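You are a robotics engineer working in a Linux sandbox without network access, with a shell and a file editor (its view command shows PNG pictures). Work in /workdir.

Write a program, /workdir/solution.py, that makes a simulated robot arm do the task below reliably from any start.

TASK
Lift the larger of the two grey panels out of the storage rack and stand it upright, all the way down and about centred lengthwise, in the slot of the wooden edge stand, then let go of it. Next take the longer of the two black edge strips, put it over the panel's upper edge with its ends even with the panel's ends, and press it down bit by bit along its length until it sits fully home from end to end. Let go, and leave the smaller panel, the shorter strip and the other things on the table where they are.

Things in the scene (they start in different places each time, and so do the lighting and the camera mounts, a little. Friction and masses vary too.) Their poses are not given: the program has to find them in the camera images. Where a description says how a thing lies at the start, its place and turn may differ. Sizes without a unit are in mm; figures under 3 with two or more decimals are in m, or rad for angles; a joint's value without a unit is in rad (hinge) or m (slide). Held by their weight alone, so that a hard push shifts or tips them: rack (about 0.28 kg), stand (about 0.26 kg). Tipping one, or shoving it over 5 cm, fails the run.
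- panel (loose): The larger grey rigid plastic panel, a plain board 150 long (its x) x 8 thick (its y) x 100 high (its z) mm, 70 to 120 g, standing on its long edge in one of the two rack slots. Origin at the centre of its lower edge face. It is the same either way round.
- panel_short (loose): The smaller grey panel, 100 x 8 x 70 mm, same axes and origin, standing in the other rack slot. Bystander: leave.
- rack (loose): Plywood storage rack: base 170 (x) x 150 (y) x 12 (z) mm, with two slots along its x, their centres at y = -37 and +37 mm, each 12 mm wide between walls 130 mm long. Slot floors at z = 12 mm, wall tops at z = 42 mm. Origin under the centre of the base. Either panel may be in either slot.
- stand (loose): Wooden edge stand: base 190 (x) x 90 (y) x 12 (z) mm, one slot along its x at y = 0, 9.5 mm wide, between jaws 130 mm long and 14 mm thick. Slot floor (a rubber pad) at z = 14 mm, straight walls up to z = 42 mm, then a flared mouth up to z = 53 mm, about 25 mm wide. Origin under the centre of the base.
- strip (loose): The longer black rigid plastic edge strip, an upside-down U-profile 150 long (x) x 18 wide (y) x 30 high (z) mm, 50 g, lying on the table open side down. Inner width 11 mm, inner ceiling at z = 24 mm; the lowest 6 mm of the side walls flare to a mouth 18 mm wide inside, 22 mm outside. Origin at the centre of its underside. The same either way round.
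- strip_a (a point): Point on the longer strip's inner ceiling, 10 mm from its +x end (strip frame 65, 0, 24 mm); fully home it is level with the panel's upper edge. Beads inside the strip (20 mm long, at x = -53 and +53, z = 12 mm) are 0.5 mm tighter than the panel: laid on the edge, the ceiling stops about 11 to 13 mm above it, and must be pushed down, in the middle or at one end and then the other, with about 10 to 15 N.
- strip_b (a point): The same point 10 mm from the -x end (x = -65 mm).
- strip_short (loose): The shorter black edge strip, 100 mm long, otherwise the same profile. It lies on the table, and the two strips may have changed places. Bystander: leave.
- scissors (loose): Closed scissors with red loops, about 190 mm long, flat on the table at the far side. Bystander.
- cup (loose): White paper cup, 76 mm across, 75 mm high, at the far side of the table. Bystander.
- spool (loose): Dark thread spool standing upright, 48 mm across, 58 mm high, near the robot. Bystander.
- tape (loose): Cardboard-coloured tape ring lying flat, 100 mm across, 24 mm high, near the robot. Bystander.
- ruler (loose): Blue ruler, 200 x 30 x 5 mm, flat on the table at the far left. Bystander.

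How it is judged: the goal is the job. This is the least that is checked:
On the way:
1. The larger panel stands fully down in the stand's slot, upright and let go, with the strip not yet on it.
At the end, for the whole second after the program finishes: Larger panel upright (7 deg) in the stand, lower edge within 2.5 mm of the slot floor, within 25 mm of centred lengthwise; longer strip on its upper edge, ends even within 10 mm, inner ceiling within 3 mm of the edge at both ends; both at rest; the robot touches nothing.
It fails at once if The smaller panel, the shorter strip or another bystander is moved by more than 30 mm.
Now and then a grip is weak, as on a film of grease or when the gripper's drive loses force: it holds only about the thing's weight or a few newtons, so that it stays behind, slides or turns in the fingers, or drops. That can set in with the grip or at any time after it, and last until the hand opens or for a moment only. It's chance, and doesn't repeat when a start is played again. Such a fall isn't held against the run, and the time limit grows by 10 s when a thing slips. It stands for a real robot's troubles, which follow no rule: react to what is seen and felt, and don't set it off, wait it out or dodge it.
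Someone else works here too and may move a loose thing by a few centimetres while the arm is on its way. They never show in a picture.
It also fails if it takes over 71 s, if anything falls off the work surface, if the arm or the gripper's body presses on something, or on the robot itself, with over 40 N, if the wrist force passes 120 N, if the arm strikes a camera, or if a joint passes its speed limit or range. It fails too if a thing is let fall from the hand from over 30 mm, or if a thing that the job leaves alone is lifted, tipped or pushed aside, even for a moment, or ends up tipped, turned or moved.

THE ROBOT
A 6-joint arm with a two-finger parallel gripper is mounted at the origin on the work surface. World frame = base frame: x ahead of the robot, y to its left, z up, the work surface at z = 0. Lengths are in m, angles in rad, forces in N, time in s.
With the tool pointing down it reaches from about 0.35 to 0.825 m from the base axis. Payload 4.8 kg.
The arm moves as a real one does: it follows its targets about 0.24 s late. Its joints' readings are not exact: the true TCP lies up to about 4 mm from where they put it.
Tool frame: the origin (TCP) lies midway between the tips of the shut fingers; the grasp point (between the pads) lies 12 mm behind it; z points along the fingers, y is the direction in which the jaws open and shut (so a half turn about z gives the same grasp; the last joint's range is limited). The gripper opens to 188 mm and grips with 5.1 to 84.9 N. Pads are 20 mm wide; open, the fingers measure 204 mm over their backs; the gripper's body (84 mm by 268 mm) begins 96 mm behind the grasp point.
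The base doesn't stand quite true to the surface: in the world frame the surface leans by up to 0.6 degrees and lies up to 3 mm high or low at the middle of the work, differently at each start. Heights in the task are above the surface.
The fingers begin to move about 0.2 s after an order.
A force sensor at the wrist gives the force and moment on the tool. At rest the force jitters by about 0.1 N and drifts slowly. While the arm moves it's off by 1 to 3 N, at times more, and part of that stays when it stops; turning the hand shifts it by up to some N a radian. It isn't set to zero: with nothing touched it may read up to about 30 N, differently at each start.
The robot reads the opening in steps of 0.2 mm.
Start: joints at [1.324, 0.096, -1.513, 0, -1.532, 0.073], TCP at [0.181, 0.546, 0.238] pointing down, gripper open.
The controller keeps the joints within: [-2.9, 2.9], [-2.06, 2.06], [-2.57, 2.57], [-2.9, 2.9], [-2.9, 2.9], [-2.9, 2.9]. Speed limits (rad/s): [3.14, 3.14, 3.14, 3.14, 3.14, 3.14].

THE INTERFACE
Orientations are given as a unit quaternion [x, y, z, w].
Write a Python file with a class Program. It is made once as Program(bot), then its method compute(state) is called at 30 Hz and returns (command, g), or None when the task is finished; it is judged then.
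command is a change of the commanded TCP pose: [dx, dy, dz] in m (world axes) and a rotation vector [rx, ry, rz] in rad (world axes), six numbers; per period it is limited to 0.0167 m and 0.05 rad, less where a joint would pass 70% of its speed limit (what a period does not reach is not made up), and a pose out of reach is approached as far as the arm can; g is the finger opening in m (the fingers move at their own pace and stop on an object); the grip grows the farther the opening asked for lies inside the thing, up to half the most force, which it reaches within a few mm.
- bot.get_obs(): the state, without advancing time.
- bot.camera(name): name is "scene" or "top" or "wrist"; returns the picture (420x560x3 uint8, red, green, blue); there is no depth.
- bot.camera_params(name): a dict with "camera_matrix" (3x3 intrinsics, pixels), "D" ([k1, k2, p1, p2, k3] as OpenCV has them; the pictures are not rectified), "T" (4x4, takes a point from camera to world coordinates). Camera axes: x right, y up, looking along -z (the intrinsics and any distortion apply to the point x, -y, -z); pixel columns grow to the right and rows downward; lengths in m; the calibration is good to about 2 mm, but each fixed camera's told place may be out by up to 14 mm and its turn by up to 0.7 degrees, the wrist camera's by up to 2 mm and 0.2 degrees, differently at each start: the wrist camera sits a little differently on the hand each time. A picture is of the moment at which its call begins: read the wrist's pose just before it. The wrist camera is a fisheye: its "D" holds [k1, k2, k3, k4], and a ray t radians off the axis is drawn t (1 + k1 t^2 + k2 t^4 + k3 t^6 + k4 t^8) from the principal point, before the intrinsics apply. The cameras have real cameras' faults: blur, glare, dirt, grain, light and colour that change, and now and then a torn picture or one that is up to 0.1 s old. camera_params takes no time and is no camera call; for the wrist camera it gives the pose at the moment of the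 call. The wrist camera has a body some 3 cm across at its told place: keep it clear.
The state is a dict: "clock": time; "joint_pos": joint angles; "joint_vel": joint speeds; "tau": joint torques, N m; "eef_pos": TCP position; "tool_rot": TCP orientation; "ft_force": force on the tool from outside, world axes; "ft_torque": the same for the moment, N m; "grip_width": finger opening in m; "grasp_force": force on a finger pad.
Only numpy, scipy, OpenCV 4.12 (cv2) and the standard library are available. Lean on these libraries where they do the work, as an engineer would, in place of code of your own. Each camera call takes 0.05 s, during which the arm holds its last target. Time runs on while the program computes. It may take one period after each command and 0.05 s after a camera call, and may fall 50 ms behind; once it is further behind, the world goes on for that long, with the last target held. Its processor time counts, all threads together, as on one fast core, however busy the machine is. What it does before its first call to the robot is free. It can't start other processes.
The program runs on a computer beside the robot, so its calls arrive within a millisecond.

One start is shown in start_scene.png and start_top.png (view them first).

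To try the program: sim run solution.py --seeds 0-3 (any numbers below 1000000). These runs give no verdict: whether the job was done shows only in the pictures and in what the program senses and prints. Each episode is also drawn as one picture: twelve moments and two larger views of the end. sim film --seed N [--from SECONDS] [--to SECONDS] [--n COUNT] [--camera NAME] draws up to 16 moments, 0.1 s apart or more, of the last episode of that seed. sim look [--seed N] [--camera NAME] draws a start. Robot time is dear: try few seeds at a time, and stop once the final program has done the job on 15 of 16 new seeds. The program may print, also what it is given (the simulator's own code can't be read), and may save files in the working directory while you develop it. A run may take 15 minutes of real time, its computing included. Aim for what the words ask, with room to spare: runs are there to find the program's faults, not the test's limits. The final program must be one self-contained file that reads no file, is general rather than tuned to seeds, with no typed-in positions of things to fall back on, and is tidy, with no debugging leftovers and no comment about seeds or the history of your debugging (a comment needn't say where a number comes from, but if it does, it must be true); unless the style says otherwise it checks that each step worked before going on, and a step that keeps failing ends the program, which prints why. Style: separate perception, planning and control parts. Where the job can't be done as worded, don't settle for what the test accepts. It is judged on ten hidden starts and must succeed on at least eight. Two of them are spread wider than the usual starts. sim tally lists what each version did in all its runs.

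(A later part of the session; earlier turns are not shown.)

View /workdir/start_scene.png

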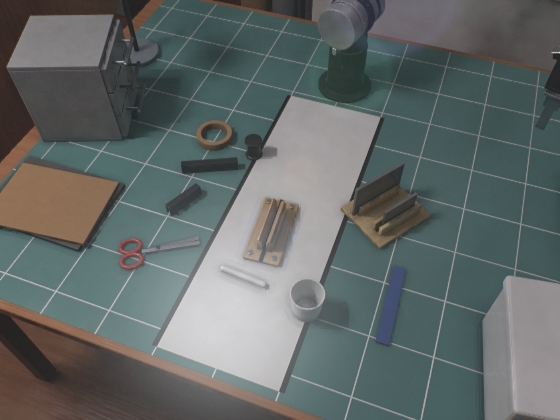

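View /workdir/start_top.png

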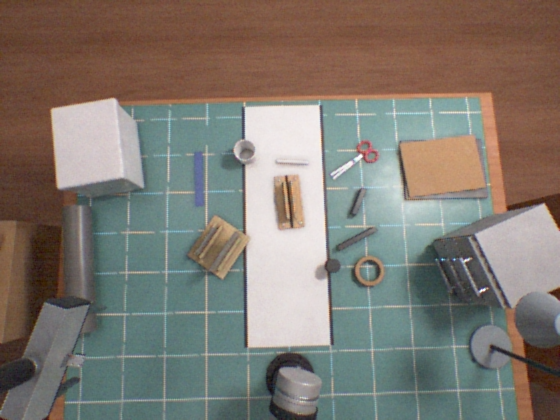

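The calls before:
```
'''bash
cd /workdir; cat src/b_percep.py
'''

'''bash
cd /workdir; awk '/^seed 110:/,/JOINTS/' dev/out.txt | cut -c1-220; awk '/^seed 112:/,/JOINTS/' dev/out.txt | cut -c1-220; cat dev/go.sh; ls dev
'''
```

```text
# ======================================================================================
# Perception
# ======================================================================================

TABLE, WOOD, GREY, BLACK = range(4)
Box = namedtuple("Box", "low high material")


def box(length, y0, y1, z0, z1, material):
    """A box centred on x = 0, sizes in mm."""
    return Box(np.array([-length / 2, y0, z0]) * MM, np.array([length / 2, y1, z1]) * MM, material)


def both_sides(length, y0, y1, z0, z1, material):
    return [box(length, y0, y1, z0, z1, material), box(length, -y1, -y0, z0, z1, material)]


LENGTH = 150 * MM               # of both the panel and the strip
PANEL_HEIGHT, PANEL_THICKNESS = 100 * MM, 8 * MM
STRIP_HEIGHT, STRIP_WIDTH, STRIP_CEILING = 30 * MM, 18 * MM, 24 * MM
RACK_FLOOR, RACK_SLOT_Y = 12 * MM, 37 * MM
STAND_FLOOR, STAND_TOP = 14 * MM, 53 * MM

PANEL = [box(150, -4, 4, 0, 100, GREY)]
SHORT_PANEL = [box(100, -4, 4, 0, 70, GREY)]
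RACK = ([box(170, -75, 75, 0, 12, WOOD)]
        + both_sides(130, 23, 31, 12, 42, WOOD) + both_sides(130, 43, 51, 12, 42, WOOD))
STAND = ([box(190, -45, 45, 0, 12, WOOD), box(190, -4.75, 4.75, 12, 14, BLACK)]
         + both_sides(130, 4.75, 18.75, 12, 42, WOOD) + both_sides(130, 12.5, 18.75, 42, 53, WOOD))
STRIP = [box(150, -9, 9, 0, 30, BLACK), box(150, -11, 11, 0, 2, BLACK)]
SHORT_STRIP = [box(100, -9, 9, 0, 30, BLACK), box(100, -11, 11, 0, 2, BLACK)]
# With its channel, which only shows when it has fallen over.
HOLLOW_STRIP = ([box(150, -9, 9, 24, 30, BLACK)] + both_sides(150, 5.5, 9, 5, 30, BLACK)
                + both_sides(150, 8.5, 11, 0, 5, BLACK))

CORNERS = np.array([[i, j, k] for i in (0, 1) for j in (0, 1) for k in (0, 1)])


class View:
    """One picture with its camera model, and the image features the searches use."""

    def __init__(self, image, params, fisheye=False):
        self.image = image
        self.matrix = np.asarray(params["camera_matrix"], float)
        self.distortion = np.asarray(params["D"], float)
        self.pose = np.asarray(params["T"], float) @ np.diag([1.0, -1.0, -1.0, 1.0])
        self.fisheye = fisheye
        self.clear = np.zeros(image.shape[:2], np.uint8)
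        self.clear[4:-4, 4:-4] = 1

    @property
    def eye(self):
        return self.pose[:3, 3]

    def project(self, points):
        local = (np.asarray(points) - self.eye) @ self.pose[:3, :3]
        xy = local[..., :2] / np.maximum(local[..., 2:], 1e-3)
        r2 = np.sum(xy * xy, axis=-1, keepdims=True) + 1e-12
        k = self.distortion
        if self.fisheye:
            t = np.arctan(np.sqrt(r2))
            xy = xy * t * np.polyval([k[3], k[2], k[1], k[0], 1], t * t) / np.sqrt(r2)
        else:
            xy = xy * np.polyval([k[4], k[1], k[0], 1], np.minimum(r2, 1.5))
        return xy * np.diag(self.matrix)[:2] + self.matrix[:2, 2]

    def hide(self, boxes, pose, margin=3):
        """Mark the pixels that these boxes cover as of no use."""
        for b in boxes:
            corners = self.project(apply(pose, b.low + CORNERS * (b.high - b.low)))
            hull = cv2.convexHull(np.round(corners).astype(np.int32))
            cv2.fillConvexPoly(self.clear, hull, 0)
            cv2.polylines(self.clear, [hull], True, 0, 2 * margin)

    def wipe_lines(self):
        """Take thin bright lines, such as the mat's grid, out of the picture."""
        self.image = cv2.morphologyEx(self.image, cv2.MORPH_OPEN, np.ones((7, 7), np.uint8))
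        for cached in ("features", "edge_fields"):
            self.__dict__.pop(cached, None)

    def is_clear(self, pixels):
        return lookup(self.clear, pixels, cv2.INTER_NEAREST) > 0

    @cached_property
    def features(self):
        """Per pixel: log brightness, and warmth (log red over blue: wood > grey > mat)."""
        smooth = cv2.GaussianBlur(self.image.astype(np.float32), (0, 0), 0.8)
        smooth += 4 + 0.15 * float(smooth[::8, ::8].mean())
        red, green, blue = cv2.split(smooth)
        return cv2.merge([cv2.log(0.3 * red + 0.5 * green + 0.2 * blue), cv2.log(red / blue)])

    @cached_property
    def edge_fields(self):
        """For each cue a blurred field of unit-bounded edge directions, shape (cue, row, col, 2)."""
        slope = [cv2.Sobel(self.features, cv2.CV_32F, d, 1 - d, scale=1 / 8) for d in (1, 0)]
        fields = []
        for mix in CUE_MIX[:ANY_EDGE]:
            gx, gy = (s[..., 0] * mix[0] + s[..., 1] * mix[1] for s in slope)
            fields.append((gx, gy, cv2.sqrt(gx * gx + gy * gy + EDGE_SLOPE ** 2)))
        xx, xy, yy = ((slope[i] * slope[j]) @ CUE_MIX[ANY_EDGE] ** 2 for i, j in ((0, 0), (0, 1), (1, 1)))
        fields.append((xx - yy, 2 * xy, xx + yy + EDGE_SLOPE ** 2))
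        return np.array([cv2.GaussianBlur(cv2.merge([a * self.clear / n, b * self.clear / n]), (0, 0), 1.3)
                         for a, b, n in fields])


def lookup(image, pixels, interpolation=cv2.INTER_LINEAR):
    pixels = np.asarray(pixels, np.float32)
    flat = pixels.reshape(len(pixels), -1, 2)
    values = cv2.remap(image, flat, None, interpolation)
    return values.reshape(pixels.shape[:-1] + image.shape[2:])


# ---- rough search of the whole table ---------------------------------------------------

CELL = 4 * MM
GRID = np.stack(np.meshgrid(np.arange(0.1, 1.0, CELL), np.arange(-0.7, 0.7, CELL), indexing="ij"), -1)
REACHABLE = np.abs(np.linalg.norm(GRID, axis=-1) - 0.585) < 0.265


def plan_view(view, height):
    """The view's features on the table grid, taking everything to lie at `height`."""
    pixels = view.project(np.dstack([GRID, np.full(GRID.shape[:2], height)])).astype(np.float32)
    return cv2.remap(view.features, pixels, None, cv2.INTER_LINEAR, borderMode=cv2.BORDER_REPLICATE)


def furniture_distance(views):
    """Distance from each grid cell to the tall grey things at the table's sides, negative inside them.

    They show as wide areas, neither mat nor wood coloured, beyond which no mat is seen.
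    """
    levels = []
    for view in views:
        plan = cv2.medianBlur(plan_view(view, 0), 5)
        brightness, warmth = plan[REACHABLE].T
        mat = np.percentile(warmth, 35)
        white = np.median(warmth[brightness > np.percentile(brightness, 90)])
        levels.append((plan[..., 1] - mat) / max(white - mat, 0.15))
    block = np.ones((9, 9), np.uint8)
    mat = cv2.morphologyEx((np.clip(levels, 0, 1).mean(0) < 0.6).astype(np.uint8), cv2.MORPH_OPEN, block)
    on_mat = (np.cumsum(mat, 1) > 0) & (np.cumsum(mat[:, ::-1], 1)[:, ::-1] > 0)
    tall = cv2.morphologyEx((~on_mat & (np.max(levels, 0) < 1.9)).astype(np.uint8), cv2.MORPH_OPEN, block)
    return CELL * (cv2.distanceTransform(1 - tall, cv2.DIST_L2, 5) - cv2.distanceTransform(tall, cv2.DIST_L2, 5))


def patch_mean(plan, yaw, x, y, length, width):
    """Mean of `plan` over a rectangle placed at (x, y) in a frame turned by `yaw`, at every cell."""
    n = int(np.hypot(abs(x) + length / 2, abs(y) + width / 2) / CELL) + 1
    u, v = np.mgrid[-n:n + 1, -n:n + 1] * CELL
    along = u * np.cos(yaw) + v * np.sin(yaw) - x
    across = v * np.cos(yaw) - u * np.sin(yaw) - y
    kernel = (np.clip((length / 2 - np.abs(along)) / CELL + 0.5, 0, 1)
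              * np.clip((width / 2 - np.abs(across)) / CELL + 0.5, 0, 1))
    return cv2.filter2D(plan, -1, (kernel / kernel.sum()).astype(np.float32))


def shifted(plan, yaw, x, y):
    """`plan` as read at the offset (x, y) of a frame turned by `yaw`."""
    dx, dy = x * np.cos(yaw) - y * np.sin(yaw), x * np.sin(yaw) + y * np.cos(yaw)
    move = np.float32([[1, 0, -dy / CELL], [0, 1, -dx / CELL]])
    return cv2.warpAffine(plan, move, plan.shape[::-1], borderMode=cv2.BORDER_REPLICATE)


def board_score(features, yaw, length, width):
    """High where a wooden rectangle is warmer all over than each of its surroundings."""
    warmth = features[..., 1]
    cell = patch_mean(warmth, yaw, 0, 0, length / 3, width / 3)
    parts = np.array([shifted(cell, yaw, i * length / 3, j * width / 3) for i in (-1, 0, 1) for j in (-1, 0, 1)])
    around = np.array([shifted(cell, yaw, i * (length * 2 / 3 + CELL), j * width / 3) for i in (-1, 1) for j in (-1, 0, 1)]
                      + [shifted(cell, yaw, i * length / 3, j * (width * 2 / 3 + CELL)) for i in (-1, 0, 1) for j in (-1, 1)])
    return 0.6 * parts.mean(0) + 0.4 * parts.min(0) - 0.5 * around.mean(0) - 0.5 * around.max(0)


def strip_score(features, yaw):
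    """High where a dark bar is about as long as the longer strip and does not run on."""
    dark = features @ CUE_MIX[DARK_EDGE]
    bar = patch_mean(dark, yaw, 0, 0, 0.036, 0.018)
    ridge = np.tanh(2 * (bar - np.maximum(shifted(bar, yaw, 0, 0.03), shifted(bar, yaw, 0, -0.03))))
    body = np.array([shifted(ridge, yaw, x, 0) for x in (-0.054, -0.018, 0.018, 0.054)])
    beyond = np.minimum(shifted(ridge, yaw, 0.11, 0), shifted(ridge, yaw, -0.11, 0))
    return 0.4 * body.mean(0) + 0.6 * body.min(0) - np.maximum(beyond, 0)


def rack_score(features, yaw):
    return board_score(features, yaw, 0.17, 0.15)


def stand_score(features, yaw):
    return board_score(features, yaw, 0.19, 0.09)


def rough_places(views, score, count):
    """The likeliest poses of a thing on the table, best first.

    The views' scores are widened before they are added, as their calibrations disagree.
    """
    yaws = np.arange(-90, 90, 10) * DEG
    plans = [plan_view(view, 15 * MM) for view in views]
    maps = [np.array([np.maximum(score(plan, yaw), 0) for yaw in yaws]) for plan in plans]
    disc = cv2.getStructuringElement(cv2.MORPH_ELLIPSE, (9, 9))
    total = sum(np.array([cv2.dilate(m, disc) + 0.2 * m for m in per_yaw]) for per_yaw in maps)
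    best = total.max(0) * REACHABLE
    places = []
    for _ in range(count):
        i, j = np.unravel_index(best.argmax(), best.shape)
        places.append(frame(*GRID[i, j], 0, yaws[total[:, i, j].argmax()]))
        best[np.linalg.norm(GRID - GRID[i, j], axis=-1) < 0.06] = -1
    return places


# ---- fitting box models to the edges in a picture --------------------------------------

WARM_EDGE, DARK_EDGE, ANY_EDGE = range(3)
CUE_MIX = np.float32([[0, 1.5], [-1, 0.7], [1, 1.5]])   # weights of brightness and warmth in each cue
EDGE_SLOPE = 0.03                                       # slope per pixel at which an edge counts as clear
Edges = namedtuple("Edges", "points normals cues weights")
# `seen`: share of the model's edges not masked out. `support`: share of those found in the picture.
Fit = namedtuple("Fit", "pose seen support score")


def cast(eye, targets, bodies):
    """First hit of the rays eye -> targets: share of the way, material, and a number for the plane hit."""
    reach = np.full(len(targets), np.inf)
    material = np.full(len(targets), TABLE)
    face = np.full(len(targets), -1)
    for number, (boxes, pose) in enumerate(bodies):
        origin = (eye - pose[:3, 3]) @ pose[:3, :3]
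        inverse = 1 / ((targets - eye) @ pose[:3, :3] + 1e-12)
        for b in boxes:
            t0, t1 = (b.low - origin) * inverse, (b.high - origin) * inverse
            entry = np.minimum(t0, t1)
            near = entry.max(1)
            hit = (near < np.maximum(t0, t1).min(1)) & (near < reach)
            planes = np.round(np.where(origin < b.low, b.low, b.high) * 1e4) * 3 + np.arange(3) + 1e5 * (number + 1)
            reach[hit], material[hit], face[hit] = near[hit], b.material, planes[entry[hit].argmax(1)]
    return reach, material, face


def box_outline(boxes, spacing):
    """Points on the edges of boxes, the edges' directions, and weights that favour short edges."""
    points, directions, weights = [], [], []
    for b in boxes:
        size = b.high - b.low
        for axis in np.flatnonzero(size > 5 * MM):
            n = max(3, int(size[axis] / spacing))
            line = np.outer(np.linspace(1.8 * MM, size[axis] - 1.8 * MM, n), np.eye(3)[axis])
            starts = b.low + CORNERS[CORNERS[:, axis] == 0] * size
            points.append((starts[:, None] + line).reshape(-1, 3))
            directions.append(np.tile(np.eye(3)[axis], (4 * n, 1)))
            weights.append(np.full(4 * n, 4.0 if size[axis] < 10 * MM else 2.0 if size[axis] < 25 * MM else 1.0))
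    return np.concatenate(points), np.concatenate(directions), np.concatenate(weights)


def visible_edges(view, bodies, others=(), spacing=4 * MM):
    """Edge points of `bodies` that should show in the view, with the kind of contrast expected.

    Bodies are (boxes, pose) pairs. A normal is a world direction square to the edge and to the
    line of sight, and points to the side on which the cue's value is higher.
    """
    outlines = [(box_outline(boxes, spacing), pose) for boxes, pose in bodies]
    points = np.concatenate([apply(pose, o[0]) for o, pose in outlines])
    directions = np.concatenate([o[1] @ pose[:3, :3].T for o, pose in outlines])
    weights = np.concatenate([o[2] for o, _ in outlines])
    sight = points - view.eye
    normals = np.cross(directions, sight / np.linalg.norm(sight, axis=1, keepdims=True))
    side_on = np.linalg.norm(normals, axis=1)
    normals /= side_on[:, None] + 1e-9
    rays = np.concatenate([points + k * MM * normals for k in (0, 0.1, -0.1, 1.2, -1.2)])
    reach, material, face = (a.reshape(5, -1) for a in cast(view.eye, rays, list(bodies) + list(others)))
    ahead, behind = material[1], material[2]
    keep = ((reach[0] > 0.999) & (side_on > 0.25) & (face[1] != face[2]) & (face[3] != face[4])
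            & (material[3] == ahead) & (material[4] == behind)
            & ((ahead != WOOD) | (behind != WOOD)))
    cues = np.full(len(points), ANY_EDGE)
    for cue, kind in ((WARM_EDGE, WOOD), (DARK_EDGE, BLACK)):
        cues[(ahead == kind) != (behind == kind)] = cue
    normals[np.where(cues == DARK_EDGE, behind == BLACK, behind == WOOD)] *= -1
    weights[(ahead == BLACK) & (behind == BLACK)] *= 0.4
    return Edges(points[keep], normals[keep], cues[keep], (weights * side_on)[keep])


def image_normals(view, edges):
    """Pixels of the edge points, unit normals there, and the pixel motion per metre of world motion."""
    pixels = view.project(edges.points)
    motion = np.stack([view.project(edges.points + step) - pixels for step in np.eye(3) * 1e-4], -1) * 1e4
    tangent = np.einsum("nij,nj->ni", motion, np.cross(edges.normals, edges.points - view.eye))
    normal = tangent[:, ::-1] * [1, -1] / np.linalg.norm(tangent, axis=1, keepdims=True)
    sign = np.sign(np.einsum("ni,nij,nj->n", normal, motion, edges.normals))
    return pixels, normal * sign[:, None], motion


def search(view, parts, guess, span, turns, step=2.5 * MM, axes=(0, 1), others=(), count=1):
    """The best matches, as (pose, score), of `parts` on a grid of poses around `guess`.

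    Parts are (boxes, pose in the thing) pairs. The thing is slid along two of its own axes by up
    to `span` and turned about the third.
    """
    grid = np.meshgrid(*(np.arange(-round(s / step), round(s / step) + 1) * step for s in span))
    slides = np.stack([g.ravel() for g in grid]).astype(np.float32)
    slide_axes = guess[:3, list(axes)]
    rows, columns = view.clear.shape
    fields = view.edge_fields.reshape(-1, 2)
    poses = [guess @ frame(**{("roll", "pitch", "yaw")[3 - sum(axes)]: turn}) for turn in turns]
    scores = np.zeros((len(poses), slides.shape[1]))
    for pose, row_of_scores in zip(poses, scores):
        edges = visible_edges(view, [(boxes, pose @ p) for boxes, p in parts], others, 8 * MM)
        pixels, normal, motion = image_normals(view, edges)
        doubled = np.stack([normal[:, 0] ** 2 - normal[:, 1] ** 2, 2 * normal[:, 0] * normal[:, 1]], 1)
        wanted = np.where((edges.cues == ANY_EDGE)[:, None], doubled, normal) * edges.weights[:, None]
        moved = (pixels[:, :, None] + 0.5).astype(np.float32) + (motion @ slide_axes).astype(np.float32) @ slides
        column = moved[:, 0].astype(np.int32).clip(0, columns - 1)
        row = moved[:, 1].astype(np.int32).clip(0, rows - 1)
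        found = fields.take((edges.cues[:, None] * rows + row) * columns + column, axis=0)
        row_of_scores += (found @ wanted.astype(np.float32)[:, :, None]).sum(0).ravel()
    matches = []
    for _ in range(count):
        turn, k = np.unravel_index(scores.argmax(), scores.shape)
        if scores[turn, k] == -np.inf:
            break
        matches.append((frame(*slide_axes @ slides[:, k]) @ poses[turn], scores[turn, k]))
        scores[:, np.all(np.abs(slides - slides[:, k:k + 1]) < [[14 * MM], [4 * MM]], axis=0)] = -np.inf
    return matches


def measure_edges(view, edges, pixels, normal, radius):
    """Distance in pixels along each normal to the nearest fitting image edge, and how clear it is."""
    offsets = np.arange(-radius - 1, radius + 1.01, 0.5)
    line = pixels[:, None] + offsets[:, None] * normal[:, None]
    along = (normal[:, ::-1] * [1, -1])[:, None]
    profile = sum(lookup(view.features, line + k * along) for k in (-1.5, 0, 1.5)) / 3
    slope = profile[:, 2:] - profile[:, :-2]
    cue = np.einsum("nki,ni->nk", slope, CUE_MIX[edges.cues])
    size = np.linalg.norm(slope * CUE_MIX[ANY_EDGE], axis=-1)
    strength = np.where((edges.cues == ANY_EDGE)[:, None], size, np.minimum(size, 3 * np.maximum(cue, 0)))
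    before, here, after = strength[:, :-2], strength[:, 1:-1], strength[:, 2:]
    clarity = here / np.hypot(here, EDGE_SLOPE)
    merit = (here >= before) * (here > after) * np.sqrt(here) * np.exp(-0.5 * (offsets[2:-2] / (0.7 * radius)) ** 2)
    pick = np.arange(len(pixels)), merit.argmax(1)
    bend = np.minimum(before[pick] - 2 * here[pick] + after[pick], -1e-9)
    distance = offsets[2:-2][pick[1]] + np.clip(0.25 * (before[pick] - after[pick]) / bend, -0.5, 0.5)
    return distance, clarity[pick] * (merit[pick] > 0)


def refine(view, parts, guess, spread, others=(), prior=None):
    """Robust least-squares fit of the pose to the image edges.

    `spread` is the uncertainty of `prior` (by default the guess): three slides and three turns,
    along and about the thing's own axes.
    """
    pose, prior = guess, guess if prior is None else prior
    stiffness = np.diag(1 / np.square(spread))
    for radius in (4, 3, 2, 2):
        edges = visible_edges(view, [(boxes, pose @ p) for boxes, p in parts], others)
        seen = view.is_clear(view.project(edges.points)) if len(edges.points) else []
        if np.sum(seen) < 12:
            return Fit(guess, 0.0, 0.0, -np.inf)
        edges = Edges(*(a[seen] for a in edges))
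        pixels, normal, motion = image_normals(view, edges)
        distance, clarity = measure_edges(view, edges, pixels, normal, radius)
        push = np.einsum("ni,nij->nj", normal, motion) @ pose[:3, :3]
        jacobian = np.hstack([push, np.cross((edges.points - pose[:3, 3]) @ pose[:3, :3], push)])
        back = between(pose, prior)
        to_prior = np.r_[back[:3, 3], Rotation.from_matrix(back[:3, :3]).as_rotvec()]
        change = np.zeros(6)
        for scale in (radius, radius / 2, 0.8):
            residual = distance - jacobian @ change
            weight = edges.weights * clarity ** 2 / (1 + (residual / scale) ** 2) ** 2 / 4
            information = jacobian.T @ (jacobian * weight[:, None]) + stiffness
            change = np.linalg.solve(information, jacobian.T @ (weight * distance) + stiffness @ to_prior)
        pose = pose @ frame(*change[:3], *change[:2:-1])
    agreement = clarity * np.exp(-0.5 * (distance - jacobian @ change) ** 2)
    return Fit(pose, seen.mean(), np.average(agreement, weights=edges.weights), edges.weights @ (agreement - 0.35))


def whole(boxes):
    return [(boxes, np.eye(4))]


ON_TABLE = np.array([30 * MM, 30 * MM, 3 * MM, 0.3 * DEG, 0.3 * DEG, 10 * DEG])
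RACK_SLOT = frame(0, RACK_SLOT_Y, RACK_FLOOR)
STAND_SLOT = frame(0, 0, STAND_FLOOR)
STRIP_HOME = frame(0, 0, PANEL_HEIGHT - STRIP_CEILING)
FULL_RACK = [(RACK, np.eye(4)), (PANEL, RACK_SLOT), (SHORT_PANEL, frame(0, -RACK_SLOT_Y, RACK_FLOOR))]


def lying(height, roll, rest):
    """Pose of a thing `height` tall, rolled about its length, with its middle `rest` above the origin."""
    return frame(z=rest, roll=roll) @ frame(z=-height / 2)


PANEL_FLAT = lying(PANEL_HEIGHT, 90 * DEG, 4 * MM)
STRIP_LIES = {"upright": np.eye(4), "on its left side": lying(STRIP_HEIGHT, -94 * DEG, 10 * MM),
              "on its right side": lying(STRIP_HEIGHT, 94 * DEG, 10 * MM),
              "upside down": lying(STRIP_HEIGHT, 180 * DEG, 15 * MM)}


def best_fit(fits):
    return max(fits, key=lambda fit: fit.score)


def locate(view, parts, guess, span=(55 * MM, 55 * MM), turn=15 * DEG):
    """Pose of a thing that stands on the table near `guess`."""
    matches = search(view, parts, guess, span, np.arange(-turn, turn + DEG, 3 * DEG), count=4)
    fits = []
    for pose, score in matches:
        if fits and (best_fit(fits).support > 0.8 and best_fit(fits).seen > 0.5 or score < 0.6 * matches[0][1]):
            break
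        (pose, _), = search(view, parts, pose, (12 * MM, 5 * MM), np.arange(-2, 3) * DEG, MM)
        fits.append(refine(view, parts, pose, ON_TABLE))
    return best_fit(fits)


def candidates(views, score, boxes, taken=()):
    """Where a thing may be, as the fixed cameras see it: the rough places ranked by their edges.

    Places on the `taken` things, (boxes, pose) pairs whose first box is their base, come last.
    """
    ranked = []
    for place in rough_places(views, score, 5 + 2 * len(taken)):
        found = [search(view, whole(boxes), place, (30 * MM, 27 * MM), np.arange(-10, 11, 5) * DEG, 3 * MM)[0]
                 for view in views]
        pose = max(found, key=lambda match: match[1])[0]
        free = all(np.any(np.abs(between(at, pose)[:2, 3]) > other[0].high[:2] + 5 * MM) for other, at in taken)
        ranked.append((free, sum(match[1] for match in found), pose))
    return [pose for _, _, pose in sorted(ranked, key=lambda entry: entry[:2], reverse=True)]


def locate_rack(view, guess):
    """Pose of the rack, turned so that the larger panel is in its +y slot."""
    fits = [locate(view, FULL_RACK, guess @ frame(yaw=k * np.pi)) for k in range(2)]
    if best_fit(fits).support < 0.65:
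        fits += [locate(view, FULL_RACK, guess @ frame(yaw=(k + 0.5) * np.pi)) for k in range(2)]
    return best_fit(fits)


def locate_panel(view, holder, holder_pose, slot, span=45 * MM):
    """Pose of the larger panel in the rack or the stand, within `span` of the pose `slot` in it."""
    others, centred = [(holder, holder_pose)], holder_pose @ slot
    spread = np.array([span, MM, 1.5 * MM, 2 * DEG, 0.4 * DEG, 1 * DEG])
    matches = search(view, whole(PANEL), centred, (span, min(span, 8 * MM)), [0], MM, others=others, count=3)
    fit = best_fit(refine(view, whole(PANEL), pose, spread, others, centred) for pose, _ in [(centred, 0)] + matches)
    # The long edges have fixed it sideways; only its ends can place it lengthwise.
    start = fit.pose @ frame(x=between(fit.pose, centred)[0, 3])
    ends = search(view, whole(PANEL), start, (span, 0), [0], MM, others=others, count=3)
    fits = [refine(view, whole(PANEL), pose, spread, others, centred) for pose, _ in ends]
    return max(fits + [fit], key=lambda f: f.score + 100 * f.support - 0.3 * abs(between(centred, f.pose)[0, 3]) / MM)


def locate_fallen(view, models, guess):
    """Best fit of any of the models on the table within some 12 cm of `guess`."""
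    turns = np.arange(-40, 41, 4) * DEG
    tiles = [guess @ frame(x, y) for x in (-0.08, 0, 0.08) for y in (-0.08, 0, 0.08)]
    fits = []
    for parts in models:
        matches = [search(view, parts, tile, (42 * MM, 42 * MM), turns, 3 * MM)[0] for tile in tiles]
        fits += [locate(view, parts, pose, (20 * MM, 12 * MM), 3 * DEG)
                 for pose, _ in sorted(matches, key=lambda match: -match[1])[:3]]
    return best_fit(fits)


def locate_held(view, boxes, tool, grip, swing):
    """Fit of a thing between the pads, given as its pose in the tool frame, and whether it has slipped.

    It can only slide, and turn by up to `swing`, in the plane of the pads. `grip` is its pose
    when last seen.
    """
    parts = [(boxes, grip)]
    fit = refine(view, parts, tool, np.array([10 * MM, 0.3 * MM, MM, 0.1 * DEG, 0.3 * DEG, 0.2 * DEG]))
    loose = np.array([10 * MM, 0.3 * MM, 10 * MM, 0.1 * DEG, swing / 5, 0.2 * DEG])
    steps = round(swing / (5 * DEG))
    turns = np.arange(-steps, steps + 1) * 5 * DEG
    starts = [pose for pose, _ in search(view, parts, tool, (20 * MM, 35 * MM), turns, axes=(0, 2), count=3)]
    starts += [tool @ frame(z=slide * MM) for slide in (0, 8, 16, 24)]
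    moved = best_fit(refine(view, parts, pose, loose) for pose in starts)
    change = between(tool, moved.pose)
    slipped = (moved.support > max(fit.support + 0.08, 0.55)
               and (abs(change[2, 3]) > 5.5 * MM or change[0, 0] < np.cos(5 * DEG)))
    if slipped:
        fit = moved
    return fit._replace(pose=between(tool, fit.pose) @ grip), slipped


class Eyes:
    """The three cameras. Calibrates the wrist camera's mount against the finger pads."""

    def __init__(self, bot):
        self.bot = bot
        self.mount_errors = []

    def overview(self):
        return [View(self.bot.camera(name), self.bot.camera_params(name)) for name in ("top", "scene")]

    def wrist(self):
        """A wrist picture with the hand masked out, and the tool pose at which it was taken."""
        state = self.bot.get_obs()
        params = self.bot.camera_params("wrist")
        view = View(self.bot.camera("wrist"), params, fisheye=True)
        tool, half = tool_pose(state), state["grip_width"] / MM / 2
        if len(self.mount_errors) < 3 and half > 35:
            self.calibrate(View(view.image, params, fisheye=True), tool, half)
        if self.mount_errors:
            view.pose[:3, 3] -= tool[:3, :2] @ np.median(self.mount_errors, axis=0)
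        for part in ((20, half, half + 8, -62, 0), (21, half + 3, half + 14, -75, -52),
                     (22, half + 3, half + 20, -100, -72), (26, half, half + 40, -112, -98)):
            view.hide(both_sides(*part, GREY), tool)
        rim = view.project(apply(tool, [[0.0145, y, -0.108] for y in np.linspace(-0.14, 0.11, 15)]))
        rows, columns = view.clear.shape
        cv2.fillPoly(view.clear, [np.vstack([rim, [[columns, rows], [0, rows]]]).astype(np.int32)], 0)
        return view, tool

    def calibrate(self, view, tool, half):
        """The pads lie evenly about the tool's axis: any offset seen is the mount's."""
        pads = whole(both_sides(19, half, half + 3, -62, 0, BLACK))
        view.hide(both_sides(20, half + 4, half + 20, -100, 0, GREY), tool, margin=1)
        (pose, _), = search(view, pads, tool, (3 * MM, 3 * MM), [0], 0.5 * MM)
        fit = refine(view, pads, pose, np.array([3 * MM, 3 * MM, 2 * MM, 0.01 * DEG, 0.01 * DEG, 0.1 * DEG]))
        if fit.support > 0.7:
            self.mount_errors.append(between(tool, fit.pose)[:2, 3])
```

```text
seed 110: ran (68.78 s, 3.01 s of it while the program computed)
  peaks (forces smoothed over 0.04 s; joint_speed as a share of its limit): {'wrist_N': 31.47, 'joint_speed': 0.4}
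  printed:
         4.0 rack   [571.23 375.56   6.01 172.2   -0.03  -0.15] sup 0.77 sc 168 seen 1.00
         4.0 panel  [567.1  338.77  17.34 172.09  -0.01  -0.24] sup 0.88 sc 53 seen 1.00
         7.0 rack   [571.19 375.59   5.12 172.05  -0.1   -0.19] sup 0.85 sc 168 seen 0.89
         7.0 panel  [566.24 338.78  16.24 171.89  -0.06  -0.19] sup 0.85 sc 40 seen 0.81
         9.4 lower lim 8.0 floor 71.2 at 71.9 free [-0.27  0.18 -0.11]
        10.7 held   [   0.31   -0.04   55.17  179.99    0.01 -179.99] sup 0.88 sc 30 seen 0.35
        13.4 stand  [522.14  96.09   0.09  -1.71  -0.01   0.05] sup 0.80 sc 84 seen 0.75
        13.4 held   [   0.4     0.07   55.1  -179.98    0.   -179.99] sup 0.82 sc 27 seen 0.35
        14.7 held   [   0.37    0.14   55.11 -179.97    0.01 -179.99] sup 0.88 sc 31 seen 0.35
        14.7 stand  [521.71  96.27   1.09  -1.61  -0.02   0.06] sup 0.89 sc 69 seen 0.50
        16.1 lower lim 7.0 floor 60.2 at 99.5 contact [-0.43 -0.07 13.23]
        16.1 ROCK
        17.8 lower lim 7.0 floor 60.2 at 99.5 contact [-0.24  0.68 11.24]
        17.8 ROCK
        19.2 lower lim 7.0 floor 60.2 at 99.5 contact [-0.13 -0.4  10.38]
     19.2 s  standing the panel: the panel jammed 29 mm short
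        20.8 stand  [520.79  96.72   0.8   -1.46  -0.01   0.06] sup 0.84 sc 100 seen 0.81
        20.8 held   [   0.38    0.07   55.23 -179.98    0.02 -180.  ] sup 0.91 sc 32 seen 0.35
        22.0 held   [   0.38    0.12   55.25 -179.97    0.02 -180.  ] sup 0.88 sc 31 seen 0.35
        22.0 stand  [520.34  96.76   1.5   -1.4   -0.04   0.07] sup 0.91 sc 72 seen 0.50
        23.5 lower lim 7.0 floor 60.7 at 99.5 contact [-0.24  0.34 13.35]
        23.5 ROCK
        25.7 lower lim 7.0 floor 60.7 at 71.7 contact [-0.61 -0.15 10.32]
        28.2 stand  [520.57  96.63   1.95  -1.3    0.03  -0.01] sup 0.87 sc 146 seen 0.97
        28.2 panel  [520.59  96.68  15.98  -1.23   0.03  -0.05] sup 0.80 sc 45 seen 1.00
        30.5 lower lim 22.0 floor 104.0 at 116.3 contact [-4.02  0.39 27.1 ]
     31.0 s  standing the panel: done
        34.8 strip  [ 445.32 -416.11    2.34   25.38    0.      0.05] sup 0.87 sc 75 seen 1.00
        34.8 short  [ 467.87 -405.37    2.59   25.38    0.01    0.08] sup 0.84 sc 51 seen 1.00
        41.1 lower lim 8.0 floor 77.3 at 78.0 free [ 0.15 -0.39  0.08]
        41.4 strip  [ 445.45 -415.51    1.8    25.38    0.      0.09] sup 0.91 sc 62 seen 1.00
        43.5 lower lim 8.0 floor 19.2 at 19.9 free [-0.16  0.25  0.15]
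        44.7 held   [   0.07   -0.03   17.2   -90.08    0.01 -179.94] sup 0.90 sc 49 seen 0.84
        49.3 stand  [519.97  96.84   1.75  -1.38   0.02  -0.09] sup 0.86 sc 145 seen 1.00
        49.3 panel  [520.17  96.84  16.65  -1.43   0.01  -0.11] sup 0.86 sc 51 seen 1.00
        49.3 held   [   0.04   -0.06   17.52  -90.11    0.01 -179.84] sup 0.92 sc 51 seen 0.84
        50.6 held   [   0.     -0.08   17.56  -90.13    0.02 -179.84] sup 0.91 sc 50 seen 0.84
        50.6 stand  [520.08  96.99   0.59  -1.43   0.03  -0.  ] sup 0.92 sc 90 seen 0.54
        52.2 lower lim 18.0 floor 118.5 at 122.2 free [-0.55  0.39 11.91]
     52.8 s  laying the strip: done
        56.5 lower lim 22.0 floor 110.4 at 123.7 contact [-7.61 -1.49 24.51]
        59.0 lower lim 22.0 floor 110.4 at 122.7 contact [-0.8   0.4  23.69]
        61.4 lower lim 22.0 floor 110.4 at 123.2 contact [-1.82  0.75 25.21]
        63.9 lower lim 22.0 floor 110.4 at 121.9 contact [-7.98  0.73 27.56]
     64.4 s  gaps under the strip: -0.5, 0.3, 0.8 mm
     64.4 s  pressing the strip: done
        67.2 stand  [516.29  97.35   0.77  -1.18   0.21   0.13] sup 0.91 sc 120 seen 0.96
        67.2 strip  [517.11  97.15  91.73  -1.24   0.19   0.11] sup 0.94 sc 57 seen 1.00
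     67.2 s  the ends are 0.3 mm from even
     67.2 s  checking its ends: done
    JOINTS [-0.78 -0.15 -1.95 -0.01 -1.69 -1.22] [ 1.32  0.39 -1.14  0.   -1.14  1.96]
seed 112: ran (53.52 s, 2.5 s of it while the program computed)
  peaks (forces smoothed over 0.04 s; joint_speed as a share of its limit): {'wrist_N': 28.21, 'joint_speed': 0.4}
  printed:
         3.9 rack   [457.49 296.24  -0.7  154.57   0.03  -0.02] sup 0.79 sc 159 seen 0.93
         3.9 panel  [437.35 264.65  10.1  154.52   0.11  -0.05] sup 0.90 sc 57 seen 1.00
         5.8 rack   [457.67 295.83  -1.08 154.69   0.11  -0.03] sup 0.81 sc 158 seen 0.90
         5.8 panel  [437.44 264.39   9.58 154.62   0.18  -0.01] sup 0.92 sc 45 seen 0.79
         7.3 lower lim 8.0 floor 64.6 at 66.0 free [-0.04  0.13 -0.17]
         8.6 held   [  -0.29   -0.05   55.27  179.97    0.01 -179.98] sup 0.95 sc 34 seen 0.35
        10.9 stand  [601.67  10.64  -1.36 -12.23  -0.     0.09] sup 0.91 sc 115 seen 0.80
        10.9 held   [   0.11   -0.12   55.38  179.93    0.02 -179.98] sup 0.77 sc 24 seen 0.35
        12.2 held   [  -0.44   -0.19   55.41  179.91    0.03 -180.  ] sup 0.93 sc 33 seen 0.35
        12.2 stand  [601.52  10.74  -1.87 -12.4   -0.02   0.1 ] sup 0.95 sc 73 seen 0.48
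        14.7 lower lim 7.0 floor 57.5 at 69.1 contact [-0.98  1.03 13.64]
        16.7 stand  [601.93  10.94  -1.71 -12.18  -0.01  -0.13] sup 0.88 sc 151 seen 0.98
        16.7 panel  [602.03  10.92  13.12 -12.18   0.01  -0.17] sup 0.90 sc 56 seen 1.00
        18.9 lower lim 22.0 floor 100.3 at 114.1 contact [-3.46  0.56 25.76]
     19.4 s  standing the panel: done
        21.5 strip  [ 629.53 -167.83   -1.2    -5.45    0.      0.  ] sup 0.65 sc 45 seen 1.00
        21.5 short  [ 590.13 -164.02   -1.35   -5.34    0.01    0.01] sup 0.63 sc 34 seen 1.00
        23.1 strip  [ 629.36 -168.53   -0.58   -5.48    0.01   -0.  ] sup 0.64 sc 37 seen 0.94
        24.2 lower lim 8.0 floor 8.3 at 31.5 contact [-1.07  0.25 15.55]
     24.2 s  laying the strip: the hand met something on its way down to the strip
        26.0 strip  [ 631.1  -148.15   -0.57   -5.31    0.     -0.01] sup 0.85 sc 72 seen 1.00
        26.0 short  [ 606.09 -145.85   -0.17   -5.36   -0.     -0.01] sup 0.84 sc 51 seen 1.00
        29.2 strip  [ 631.23 -147.06    0.08   -5.14    0.      0.04] sup 0.86 sc 56 seen 1.00
        30.5 lower lim 8.0 floor 18.9 at 20.3 free [-0.45 -0.26  0.  ]
        31.7 held   [   0.05   -0.02   17.67  -90.      0.   -179.9 ] sup 0.85 sc 44 seen 0.85
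        34.1 stand  [601.41  11.13  -1.8  -12.36   0.05  -0.14] sup 0.93 sc 170 seen 1.00
        34.1 panel  [601.7   11.03  13.63 -12.44   0.07  -0.17] sup 0.93 sc 58 seen 1.00
        34.1 held   [  -0.14   -0.03   17.97  -90.01    0.   -179.81] sup 0.87 sc 46 seen 0.85
        35.2 held   [  -0.02   -0.04   18.21  -90.06    0.01 -179.71] sup 0.94 sc 53 seen 0.85
        35.2 stand  [601.35  11.4   -1.7  -12.4    0.04  -0.13] sup 0.88 sc 83 seen 0.52
        36.8 lower lim 18.0 floor 118.8 at 120.3 free [-0.27  0.13  4.18]
        36.8 stand  [601.26  11.22  -1.64 -12.42   0.02  -0.04] sup 0.86 sc 77 seen 0.48
     37.3 s  laying the strip: done
        41.1 lower lim 22.0 floor 108.1 at 121.7 contact [-6.84  0.43 23.78]
        43.6 lower lim 22.0 floor 108.1 at 120.4 contact [-2.35  0.83 23.95]
        46.0 lower lim 22.0 floor 108.1 at 120.8 contact [-1.89  0.96 24.84]
        48.6 lower lim 22.0 floor 108.1 at 119.7 contact [-6.62  1.62 24.97]
     49.1 s  gaps under the strip: -0.4, 0.3, 0.7 mm
     49.1 s  pressing the strip: done
        52.0 stand  [600.3   11.15  -3.71 -12.25   0.16   0.01] sup 0.91 sc 127 seen 0.97
        52.0 strip  [602.03  10.58  89.06 -12.37   0.19  -0.03] sup 0.94 sc 56 seen 1.00
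     52.0 s  the ends are 1.2 mm from even
     52.0 s  checking its ends: done
    JOINTS [-0.23 -0.07 -1.92 -0.01 -1.53 -0.14] [ 1.32  0.41 -1.4   0.   -1.17  1.96]
cd /workdir; cat src/*.py $2 dev/wrap.py > dev/run.py; sim run dev/run.py --seeds $1 > dev/out.txt 2>&1
awk '/^seed [0-9]+:/{s=$2; sub(":","",s)} /SAVED/{system("mv " $2 " dev/data/run" s ".pkl")}' dev/out.txt; grep -v "SAVED" dev/out.txt; cat dev/out.txt >> dev/all.txt
a2.py
a3.py
align.py
all.txt
brief.sh
data
go.sh
inj_drop.py
inj_misc.py
inj_panel.py
inj_strip.py
inj_strip2.py
lib.py
looks
m.png
m2.png
m_scene.png
m_top.png
m_wrist.png
out.txt
p0.pkl
p0.py
p1.py
p2.py
run.py
show.py
t1.py
t10.py
t11.py
t2.py
t3.py
t4.py
t5.py
t6.py
t7.py
t8.py
t9.py
trace.py
wrap.py
```

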